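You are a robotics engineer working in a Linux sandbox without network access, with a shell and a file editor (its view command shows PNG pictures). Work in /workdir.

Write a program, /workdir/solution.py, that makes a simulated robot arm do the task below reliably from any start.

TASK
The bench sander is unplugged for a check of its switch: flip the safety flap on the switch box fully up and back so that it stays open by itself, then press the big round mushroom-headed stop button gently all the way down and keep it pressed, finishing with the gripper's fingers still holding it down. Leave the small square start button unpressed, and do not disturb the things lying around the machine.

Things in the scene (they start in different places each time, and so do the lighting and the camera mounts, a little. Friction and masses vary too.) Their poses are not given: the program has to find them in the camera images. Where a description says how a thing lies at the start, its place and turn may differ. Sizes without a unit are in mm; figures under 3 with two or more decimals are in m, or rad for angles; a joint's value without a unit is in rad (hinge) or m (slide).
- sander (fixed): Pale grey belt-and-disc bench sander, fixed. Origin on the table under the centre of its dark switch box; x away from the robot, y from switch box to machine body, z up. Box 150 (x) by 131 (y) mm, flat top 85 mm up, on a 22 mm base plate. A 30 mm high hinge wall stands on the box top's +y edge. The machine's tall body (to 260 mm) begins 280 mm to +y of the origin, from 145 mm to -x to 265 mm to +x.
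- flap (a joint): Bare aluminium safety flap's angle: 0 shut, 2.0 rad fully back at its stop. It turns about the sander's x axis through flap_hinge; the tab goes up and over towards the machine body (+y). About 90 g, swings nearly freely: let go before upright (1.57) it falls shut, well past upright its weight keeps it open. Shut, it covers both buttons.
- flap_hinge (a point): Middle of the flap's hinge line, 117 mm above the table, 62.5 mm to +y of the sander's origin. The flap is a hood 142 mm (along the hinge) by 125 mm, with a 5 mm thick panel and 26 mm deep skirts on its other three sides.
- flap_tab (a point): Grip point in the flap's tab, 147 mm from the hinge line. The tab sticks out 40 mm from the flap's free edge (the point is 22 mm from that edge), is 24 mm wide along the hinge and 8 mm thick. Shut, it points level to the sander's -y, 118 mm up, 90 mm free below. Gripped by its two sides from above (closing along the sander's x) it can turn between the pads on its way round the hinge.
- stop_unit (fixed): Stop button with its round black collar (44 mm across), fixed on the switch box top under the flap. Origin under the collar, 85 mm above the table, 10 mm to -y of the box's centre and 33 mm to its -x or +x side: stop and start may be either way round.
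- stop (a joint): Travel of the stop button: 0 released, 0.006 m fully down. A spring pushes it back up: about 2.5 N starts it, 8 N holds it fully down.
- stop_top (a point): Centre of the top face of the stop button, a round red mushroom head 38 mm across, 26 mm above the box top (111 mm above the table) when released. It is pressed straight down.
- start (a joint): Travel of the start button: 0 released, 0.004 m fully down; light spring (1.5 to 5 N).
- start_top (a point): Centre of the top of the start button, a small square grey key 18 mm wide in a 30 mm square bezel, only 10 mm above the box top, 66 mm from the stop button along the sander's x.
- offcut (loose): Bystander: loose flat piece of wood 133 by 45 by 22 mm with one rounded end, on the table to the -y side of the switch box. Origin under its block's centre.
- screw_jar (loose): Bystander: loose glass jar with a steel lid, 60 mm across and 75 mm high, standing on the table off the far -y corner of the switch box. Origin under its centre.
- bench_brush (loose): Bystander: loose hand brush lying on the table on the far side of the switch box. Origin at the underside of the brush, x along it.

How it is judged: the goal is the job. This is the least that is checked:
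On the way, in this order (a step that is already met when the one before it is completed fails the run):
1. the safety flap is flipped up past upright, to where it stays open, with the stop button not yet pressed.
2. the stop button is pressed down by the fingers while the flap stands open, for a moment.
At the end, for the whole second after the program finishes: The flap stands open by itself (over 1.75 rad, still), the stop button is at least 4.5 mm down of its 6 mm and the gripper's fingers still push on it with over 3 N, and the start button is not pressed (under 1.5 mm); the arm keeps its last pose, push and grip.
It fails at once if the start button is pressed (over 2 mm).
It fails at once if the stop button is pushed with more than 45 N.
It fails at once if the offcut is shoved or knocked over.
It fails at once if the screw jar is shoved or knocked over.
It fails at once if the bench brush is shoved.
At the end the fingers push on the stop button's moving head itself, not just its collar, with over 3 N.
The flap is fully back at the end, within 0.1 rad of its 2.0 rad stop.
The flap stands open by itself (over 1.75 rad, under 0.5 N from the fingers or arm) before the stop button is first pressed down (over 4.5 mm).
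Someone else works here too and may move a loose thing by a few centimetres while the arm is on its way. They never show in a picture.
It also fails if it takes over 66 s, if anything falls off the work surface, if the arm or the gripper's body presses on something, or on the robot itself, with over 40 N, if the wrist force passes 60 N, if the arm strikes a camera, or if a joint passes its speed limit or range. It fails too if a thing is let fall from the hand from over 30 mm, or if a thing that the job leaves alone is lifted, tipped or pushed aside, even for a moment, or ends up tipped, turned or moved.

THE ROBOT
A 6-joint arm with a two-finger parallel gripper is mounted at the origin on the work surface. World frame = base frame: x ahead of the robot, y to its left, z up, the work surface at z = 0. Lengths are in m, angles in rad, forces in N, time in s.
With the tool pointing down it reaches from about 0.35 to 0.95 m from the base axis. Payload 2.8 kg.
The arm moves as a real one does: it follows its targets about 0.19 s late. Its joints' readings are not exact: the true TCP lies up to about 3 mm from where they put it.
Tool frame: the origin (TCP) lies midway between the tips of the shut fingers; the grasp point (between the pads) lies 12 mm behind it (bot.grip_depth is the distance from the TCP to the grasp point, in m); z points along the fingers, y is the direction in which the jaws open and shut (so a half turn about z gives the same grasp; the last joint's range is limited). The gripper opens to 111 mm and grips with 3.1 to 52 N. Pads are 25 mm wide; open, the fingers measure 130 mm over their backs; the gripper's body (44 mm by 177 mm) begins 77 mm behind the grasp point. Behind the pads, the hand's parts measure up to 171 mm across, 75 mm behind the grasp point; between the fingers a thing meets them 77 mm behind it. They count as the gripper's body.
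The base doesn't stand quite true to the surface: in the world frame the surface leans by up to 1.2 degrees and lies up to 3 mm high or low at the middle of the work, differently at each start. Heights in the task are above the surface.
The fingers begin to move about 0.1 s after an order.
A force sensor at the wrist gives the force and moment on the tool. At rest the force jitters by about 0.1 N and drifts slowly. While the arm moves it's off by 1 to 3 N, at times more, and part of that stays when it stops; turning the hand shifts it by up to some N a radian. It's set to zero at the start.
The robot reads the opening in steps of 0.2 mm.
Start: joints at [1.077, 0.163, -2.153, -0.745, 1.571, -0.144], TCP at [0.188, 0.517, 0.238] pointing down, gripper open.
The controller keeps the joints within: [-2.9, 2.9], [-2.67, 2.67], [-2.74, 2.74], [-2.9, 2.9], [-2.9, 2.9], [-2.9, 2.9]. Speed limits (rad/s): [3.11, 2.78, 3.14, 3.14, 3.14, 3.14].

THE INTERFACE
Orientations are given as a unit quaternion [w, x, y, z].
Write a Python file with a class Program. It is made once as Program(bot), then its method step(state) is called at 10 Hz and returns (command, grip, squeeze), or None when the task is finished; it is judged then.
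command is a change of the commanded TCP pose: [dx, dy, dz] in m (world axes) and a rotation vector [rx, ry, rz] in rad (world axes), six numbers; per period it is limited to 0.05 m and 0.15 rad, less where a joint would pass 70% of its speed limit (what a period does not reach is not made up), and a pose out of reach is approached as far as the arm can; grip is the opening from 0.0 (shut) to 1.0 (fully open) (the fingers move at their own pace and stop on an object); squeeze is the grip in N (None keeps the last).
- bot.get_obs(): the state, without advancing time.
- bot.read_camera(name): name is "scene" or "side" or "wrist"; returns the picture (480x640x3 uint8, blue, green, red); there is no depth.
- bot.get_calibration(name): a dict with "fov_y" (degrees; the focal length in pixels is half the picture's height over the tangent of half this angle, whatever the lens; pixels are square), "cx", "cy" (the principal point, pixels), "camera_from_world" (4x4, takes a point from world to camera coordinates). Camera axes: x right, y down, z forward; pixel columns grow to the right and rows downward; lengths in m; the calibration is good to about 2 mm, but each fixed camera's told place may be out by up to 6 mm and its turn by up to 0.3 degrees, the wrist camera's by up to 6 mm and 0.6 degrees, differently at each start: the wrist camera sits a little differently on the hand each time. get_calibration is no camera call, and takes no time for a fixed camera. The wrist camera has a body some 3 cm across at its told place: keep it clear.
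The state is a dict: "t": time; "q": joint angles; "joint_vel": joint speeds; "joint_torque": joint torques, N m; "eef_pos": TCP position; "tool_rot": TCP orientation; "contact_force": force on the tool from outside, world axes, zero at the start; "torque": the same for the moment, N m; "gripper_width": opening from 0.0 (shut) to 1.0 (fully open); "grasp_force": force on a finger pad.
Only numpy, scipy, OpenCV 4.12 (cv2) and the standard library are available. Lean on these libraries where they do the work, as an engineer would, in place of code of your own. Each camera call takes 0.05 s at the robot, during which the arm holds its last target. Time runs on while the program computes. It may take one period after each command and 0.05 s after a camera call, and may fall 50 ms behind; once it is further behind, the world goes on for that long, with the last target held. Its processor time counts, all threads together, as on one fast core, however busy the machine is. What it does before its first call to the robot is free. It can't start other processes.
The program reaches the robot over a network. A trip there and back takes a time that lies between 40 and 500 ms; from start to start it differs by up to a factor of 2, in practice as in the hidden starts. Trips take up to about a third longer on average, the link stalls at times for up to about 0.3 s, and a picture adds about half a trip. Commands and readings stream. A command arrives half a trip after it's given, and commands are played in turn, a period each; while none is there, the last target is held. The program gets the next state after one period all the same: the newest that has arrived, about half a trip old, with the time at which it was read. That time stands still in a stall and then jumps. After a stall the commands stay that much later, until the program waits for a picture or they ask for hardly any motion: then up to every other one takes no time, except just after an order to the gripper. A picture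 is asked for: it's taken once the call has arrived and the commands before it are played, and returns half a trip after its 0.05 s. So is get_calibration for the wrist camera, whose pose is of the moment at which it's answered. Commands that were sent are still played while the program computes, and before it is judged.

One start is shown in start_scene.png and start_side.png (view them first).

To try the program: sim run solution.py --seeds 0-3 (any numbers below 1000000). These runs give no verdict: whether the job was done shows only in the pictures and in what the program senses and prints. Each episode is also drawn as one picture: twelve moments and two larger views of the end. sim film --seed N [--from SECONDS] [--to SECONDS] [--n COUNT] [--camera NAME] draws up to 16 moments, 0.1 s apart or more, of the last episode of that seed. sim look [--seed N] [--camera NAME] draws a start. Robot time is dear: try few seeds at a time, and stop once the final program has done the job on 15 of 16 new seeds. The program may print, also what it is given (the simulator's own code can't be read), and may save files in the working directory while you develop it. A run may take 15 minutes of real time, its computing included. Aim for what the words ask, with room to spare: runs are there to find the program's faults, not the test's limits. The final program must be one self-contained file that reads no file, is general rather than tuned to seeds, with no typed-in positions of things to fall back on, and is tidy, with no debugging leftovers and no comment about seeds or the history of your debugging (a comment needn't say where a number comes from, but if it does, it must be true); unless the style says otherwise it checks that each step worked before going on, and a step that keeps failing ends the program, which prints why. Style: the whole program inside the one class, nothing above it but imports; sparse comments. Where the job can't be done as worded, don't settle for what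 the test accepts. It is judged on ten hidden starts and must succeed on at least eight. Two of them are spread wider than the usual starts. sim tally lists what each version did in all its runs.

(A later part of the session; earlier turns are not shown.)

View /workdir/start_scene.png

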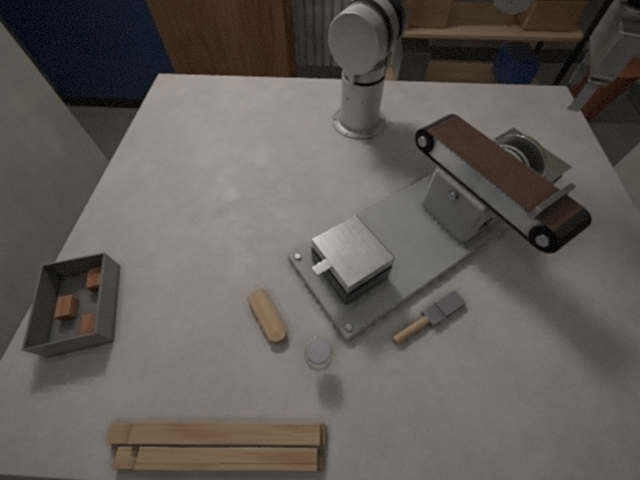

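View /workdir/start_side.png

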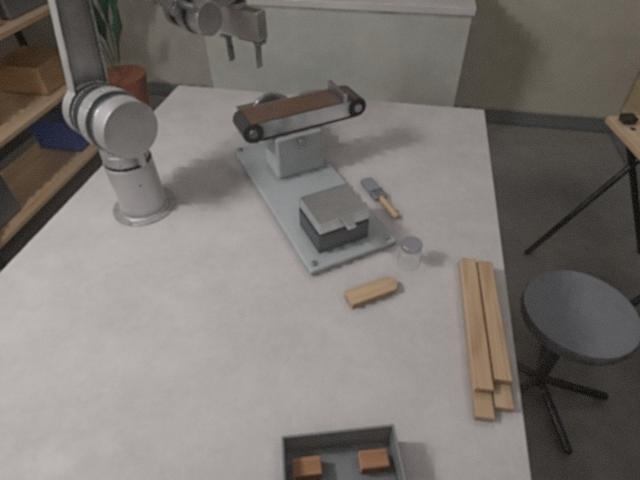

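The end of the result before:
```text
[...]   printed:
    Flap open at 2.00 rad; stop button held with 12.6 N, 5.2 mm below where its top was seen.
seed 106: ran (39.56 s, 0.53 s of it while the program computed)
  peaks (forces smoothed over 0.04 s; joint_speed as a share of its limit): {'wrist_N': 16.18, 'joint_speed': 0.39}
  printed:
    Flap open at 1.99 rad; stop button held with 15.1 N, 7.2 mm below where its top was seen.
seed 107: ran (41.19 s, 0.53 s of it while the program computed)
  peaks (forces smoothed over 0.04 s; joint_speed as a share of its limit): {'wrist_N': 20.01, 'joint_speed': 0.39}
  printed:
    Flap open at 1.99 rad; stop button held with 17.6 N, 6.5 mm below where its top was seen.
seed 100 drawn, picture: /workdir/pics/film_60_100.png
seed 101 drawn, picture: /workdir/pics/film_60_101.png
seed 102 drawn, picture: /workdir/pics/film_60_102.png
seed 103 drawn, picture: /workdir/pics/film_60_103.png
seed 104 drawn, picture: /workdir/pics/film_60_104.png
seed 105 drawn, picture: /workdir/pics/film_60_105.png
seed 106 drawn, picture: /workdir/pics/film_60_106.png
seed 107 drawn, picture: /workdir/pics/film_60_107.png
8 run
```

```bash
cd /workdir; sim run solution.py --seeds 108-115 | tee log3 | grep -v drawn; python3 -c "
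import cv2,numpy as np,glob
I=[cv2.imread(glob.glob(f'pics/film_*_{i}.png')[0])[675:] for i in range(100,116)]
for k in (0,1): cv2.imwrite(f'm{k}.png',cv2.resize(np.vstack([np.hstack(I[8*k+i:8*k+i+2]) for i in (0,2,4,6)]),None,fx=.8,fy=.8,interpolation=cv2.INTER_AREA))"; sim film --seed 102 --from 14 --to 27 --n 12 --camera wrist; sim tally
```

View /workdir/m0.png

View /workdir/m1.png

```text
seed 108: ran (38.44 s, 0.55 s of it while the program computed)
  peaks (forces smoothed over 0.04 s; joint_speed as a share of its limit): {'wrist_N': 15.18, 'joint_speed': 0.39}
  printed:
    Flap open at 1.99 rad; stop button held with 13.0 N, 3.2 mm below where its top was seen.
seed 109: ran (39.6 s, 0.61 s of it while the program computed)
  peaks (forces smoothed over 0.04 s; joint_speed as a share of its limit): {'wrist_N': 19.49, 'joint_speed': 0.38}
  printed:
    Flap open at 2.00 rad; stop button held with 16.1 N, 6.8 mm below where its top was seen.
seed 110: ran (40.76 s, 0.54 s of it while the program computed)
  peaks (forces smoothed over 0.04 s; joint_speed as a share of its limit): {'wrist_N': 17.51, 'joint_speed': 0.39}
  printed:
    Flap open at 1.98 rad; stop button held with 16.5 N, 9.0 mm below where its top was seen.
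seed 111: ran (39.3 s, 0.53 s of it while the program computed)
  peaks (forces smoothed over 0.04 s; joint_speed as a share of its limit): {'wrist_N': 16.59, 'joint_speed': 0.39}
  printed:
    Flap open at 2.00 rad; stop button held with 14.8 N, 5.6 mm below where its top was seen.
seed 112: ran (40.33 s, 0.55 s of it while the program computed)
  peaks (forces smoothed over 0.04 s; joint_speed as a share of its limit): {'wrist_N': 17.08, 'joint_speed': 0.39}
  printed:
    Flap open at 1.99 rad; stop button held with 15.3 N, 10.6 mm below where its top was seen.
seed 113: ran (39.0 s, 0.53 s of it while the program computed)
  peaks (forces smoothed over 0.04 s; joint_speed as a share of its limit): {'wrist_N': 17.98, 'joint_speed': 0.39}
  printed:
    Flap open at 1.98 rad; stop button held with 14.7 N, 6.7 mm below where its top was seen.
seed 114: ran (38.9 s, 0.57 s of it while the program computed)
  peaks (forces smoothed over 0.04 s; joint_speed as a share of its limit): {'wrist_N': 16.77, 'joint_speed': 0.39}
  printed:
    Flap open at 2.01 rad; stop button held with 15.6 N, 5.2 mm below where its top was seen.
seed 115: ran (39.19 s, 0.57 s of it while the program computed)
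  peaks (forces smoothed over 0.04 s; joint_speed as a share of its limit): {'wrist_N': 13.43, 'joint_speed': 0.39}
  printed:
    Flap open at 1.99 rad; stop button held with 12.0 N, 6.0 mm below where its top was seen.
8 run
picture: /workdir/pics/part_0_102.png
version 1, probe.py: 1 runs, on seeds 0; peak wrist force 2 N, highest fall 0 mm, largest shift of a thing to be left alone 0 mm
version 2, probe2.py: 24 runs, on seeds 0-23; peak wrist force 0 N, highest fall 0 mm, largest shift of a thing to be left alone 0 mm
version 3, probe2.py: 14 runs, on seeds 0-13; peak wrist force 0 N, highest fall 0 mm, largest shift of a thing to be left alone 0 mm
version 4, probe3.py: 4 runs, on seeds 1-4; peak wrist force 1 N, highest fall 0 mm, largest shift of a thing to be left alone 0 mm
version 5, dev.py: 1 runs, on seeds 1; peak wrist force 19 N, highest fall 0 mm, largest shift of a thing to be left alone 0 mm
version 6, dev.py: 2 runs, on seeds 1-2; peak wrist force 21 N, highest fall 0 mm, largest shift of a thing to be left alone 0 mm
version 7, dev.py: 6 runs, on seeds 0-5; peak wrist force 22 N, highest fall 0 mm, largest shift of a thing to be left alone 0 mm
version 8, solution.py as it stands: 16 runs, on seeds 100-115; peak wrist force 21 N, highest fall 0 mm, largest shift of a thing to be left alone 0 mm
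```

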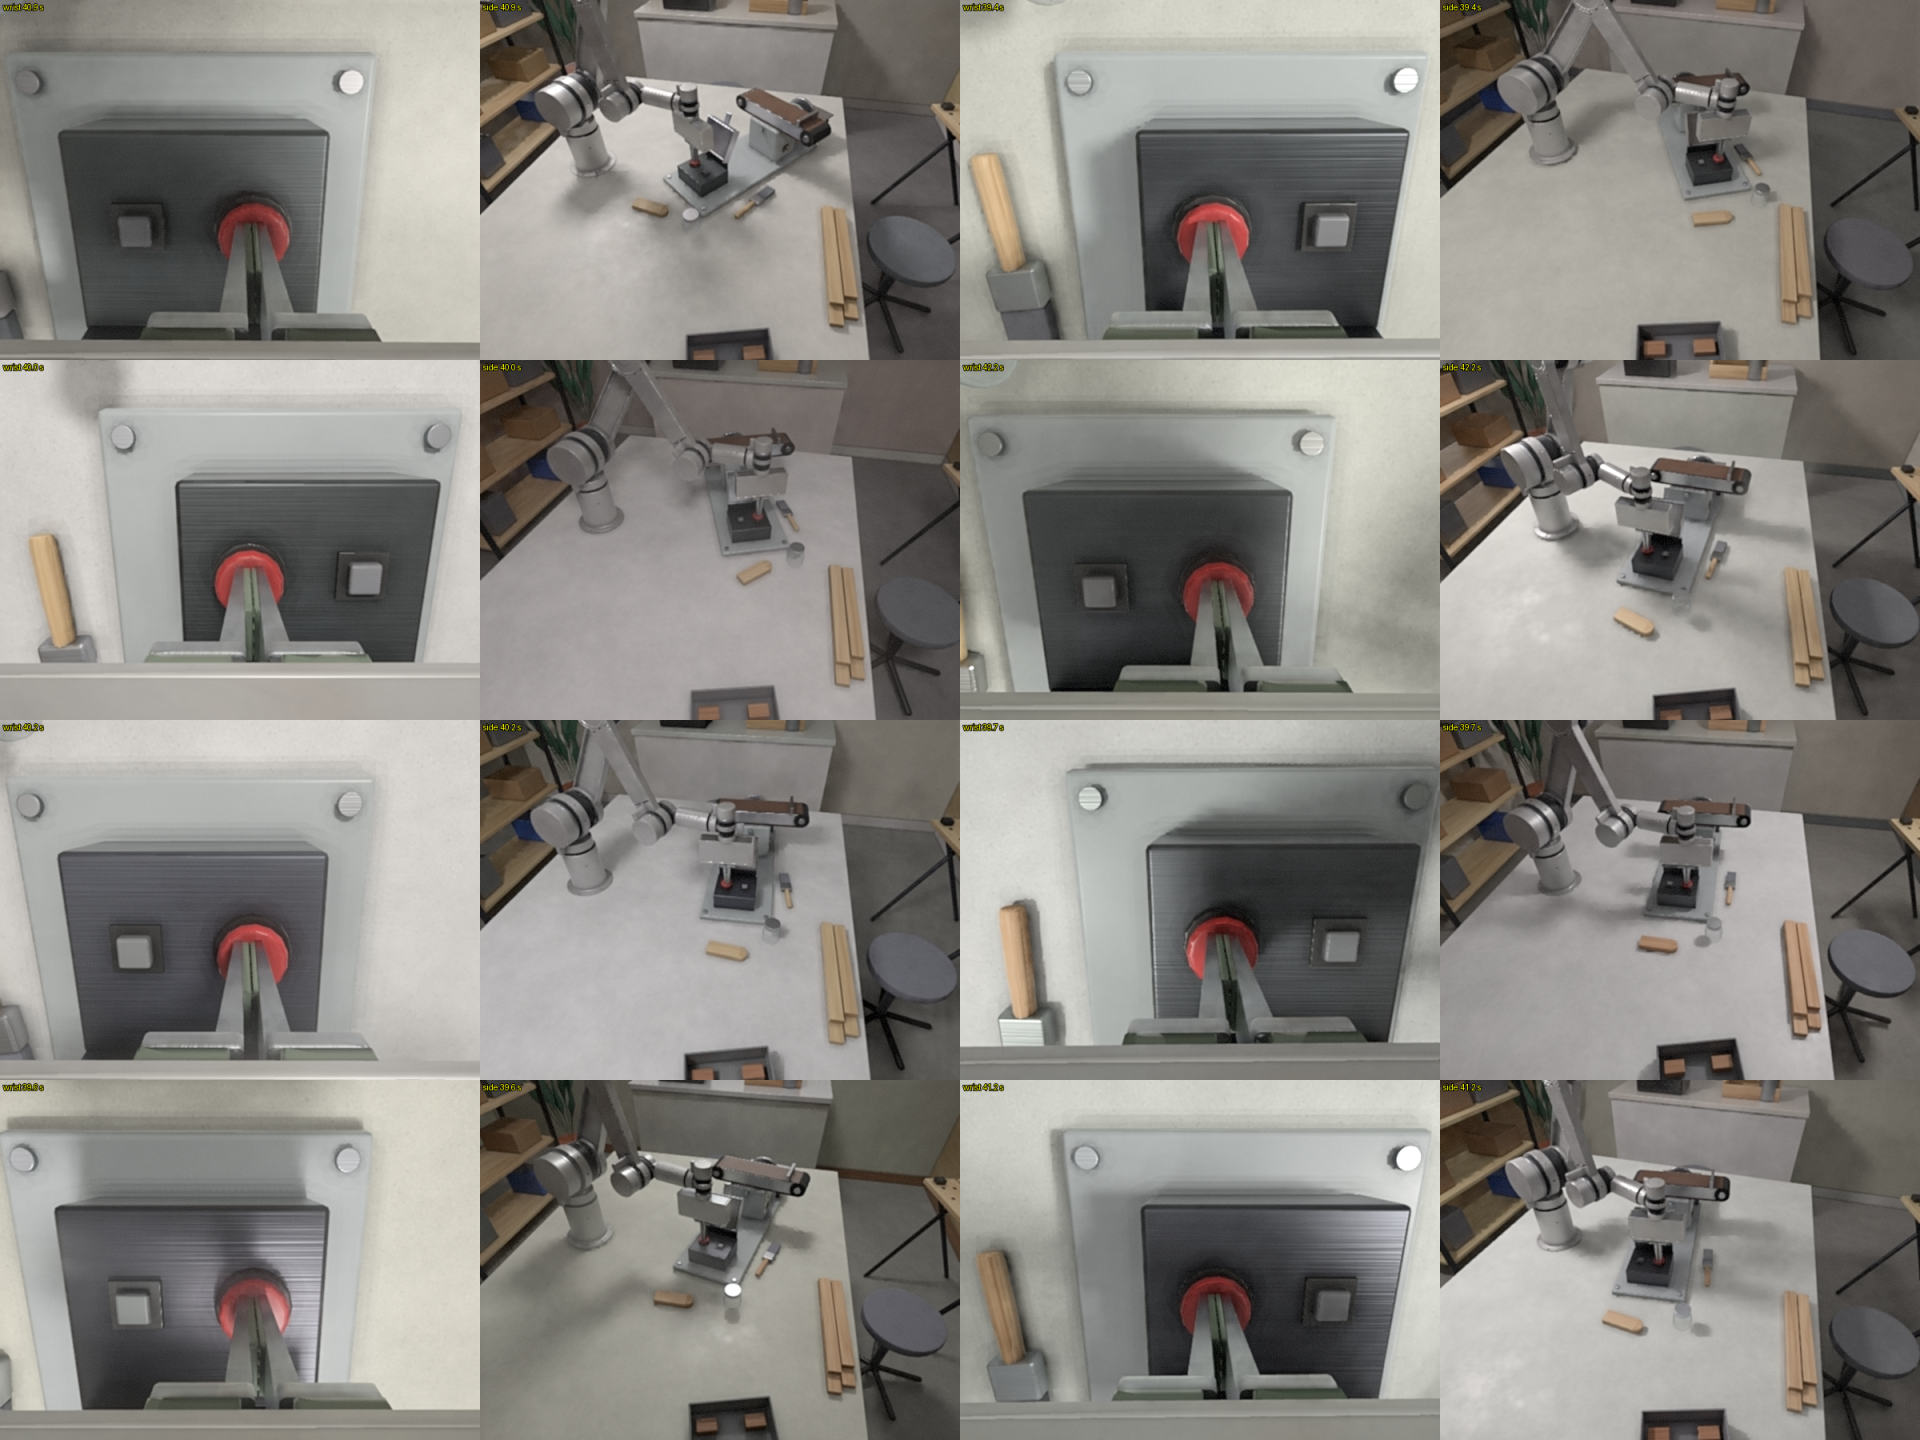

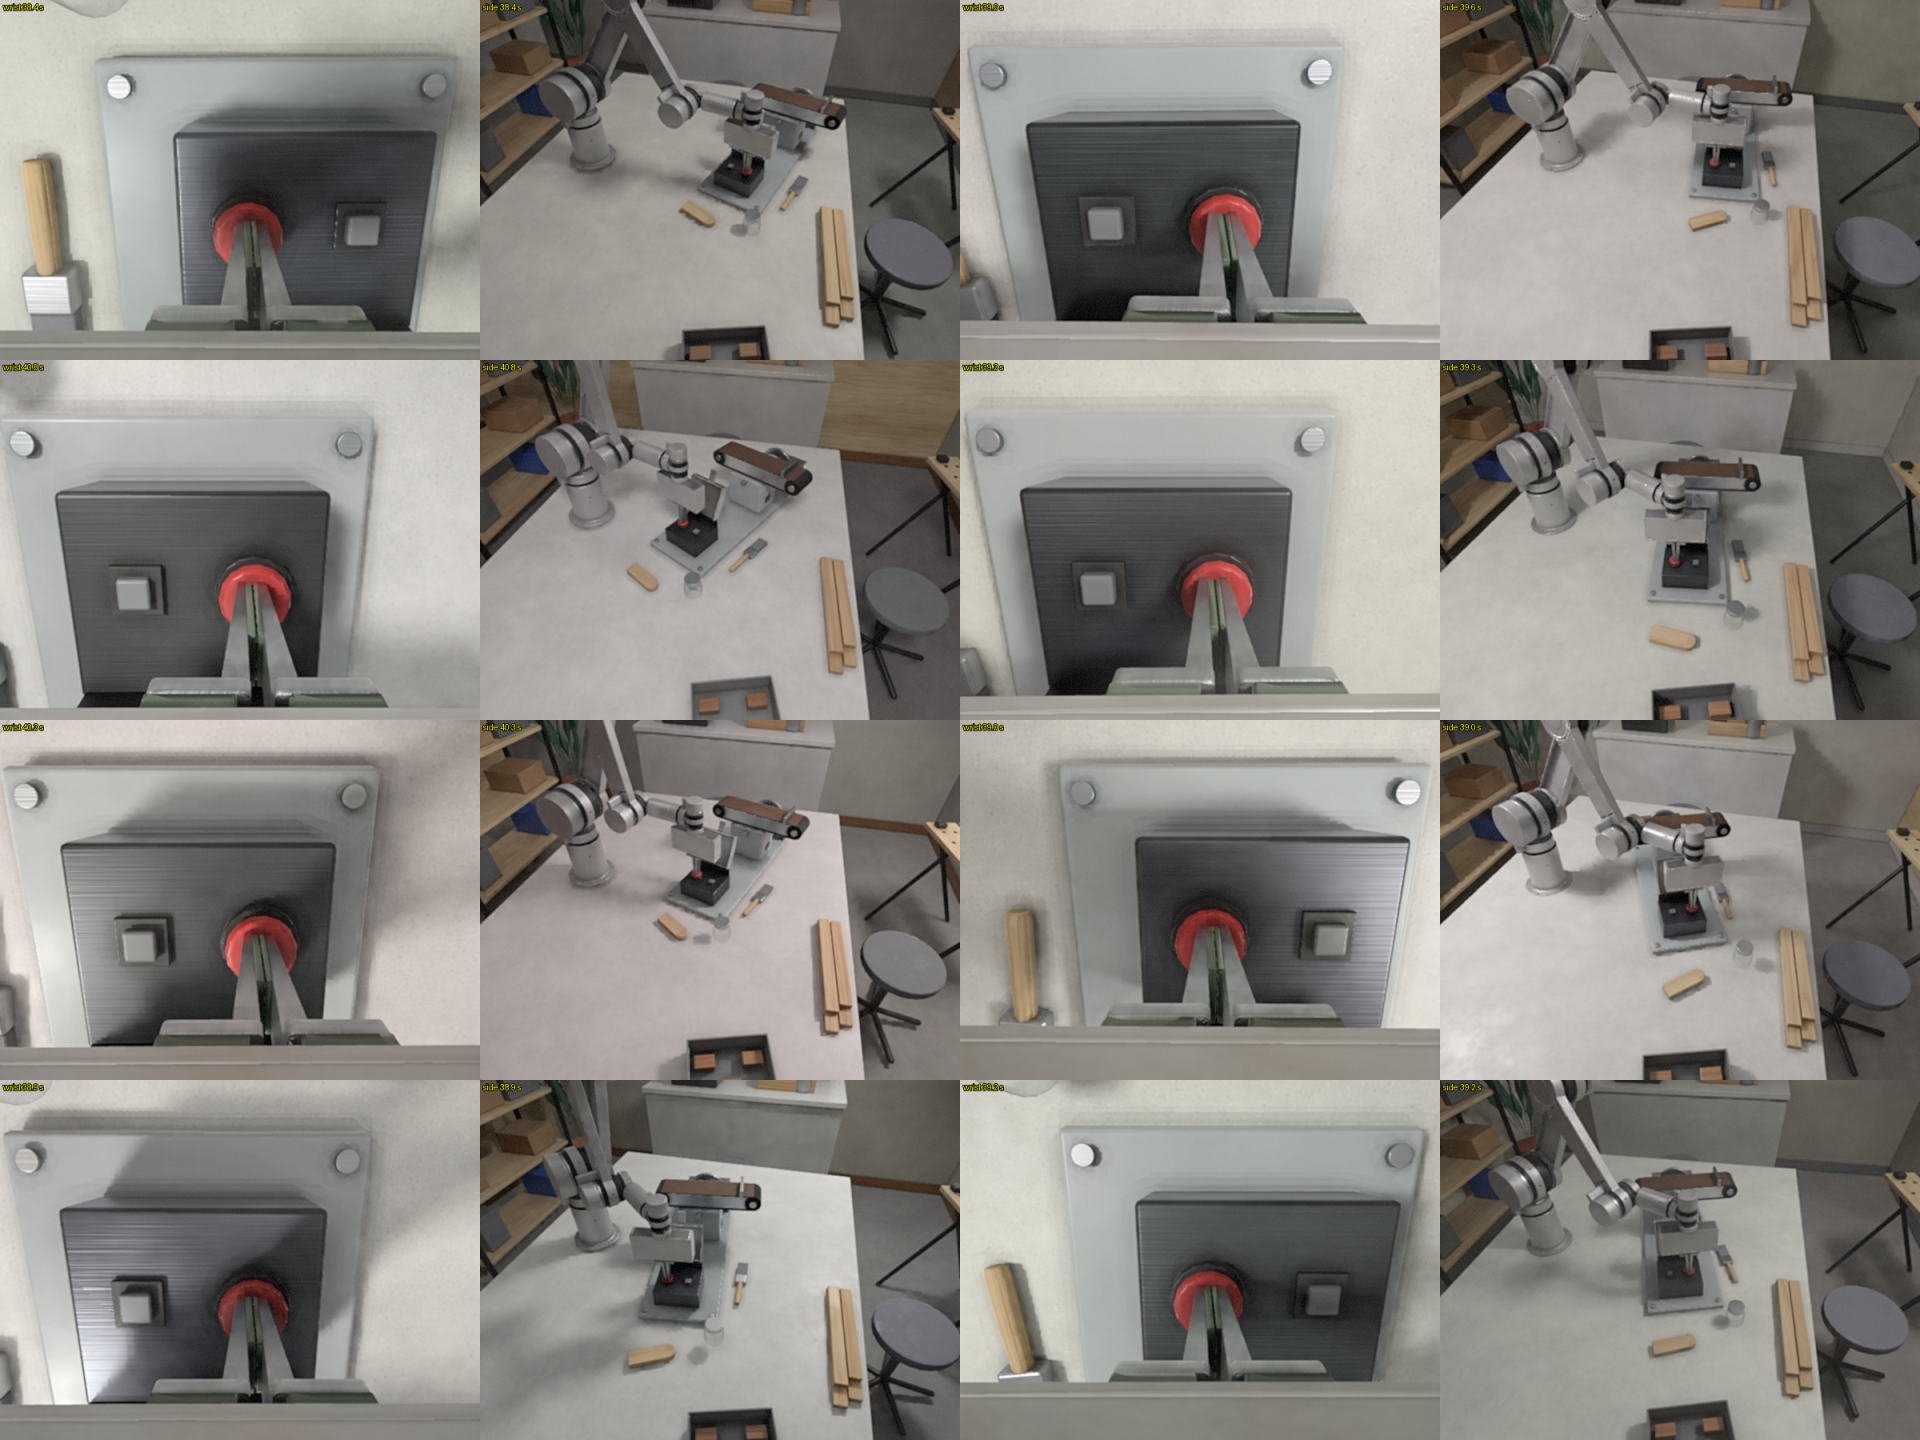

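View /workdir/pics/part_0_102.png

```bash
cd /workdir; rm -rf d __pycache__ base.py bf.py coarse.py dev.py fit.py log2 log3 m.png m0.png m1.png pl.py probe*.py t1.py t2.py t3.py v.py wrap.py; ls; sim tally | tail -1
```

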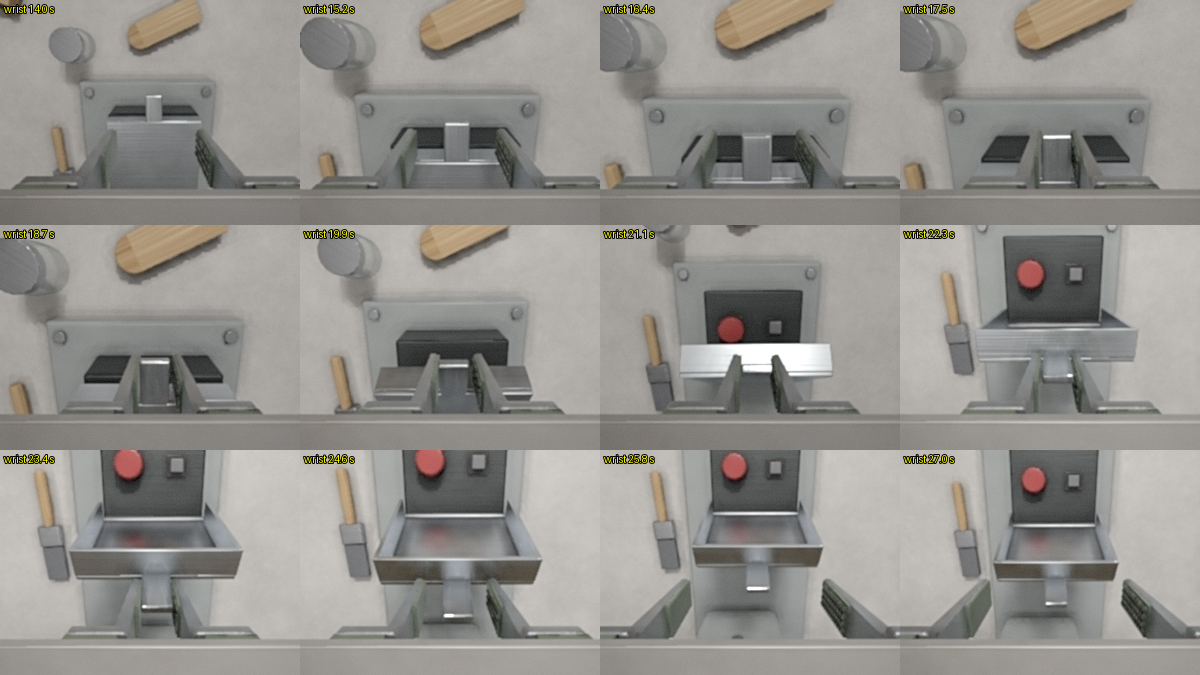

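```text
pics
solution.py
start_scene.png
start_side.png
version 8, solution.py as it stands: 16 runs, on seeds 100-115; peak wrist force 21 N, highest fall 0 mm, largest shift of a thing to be left alone 0 mm
```

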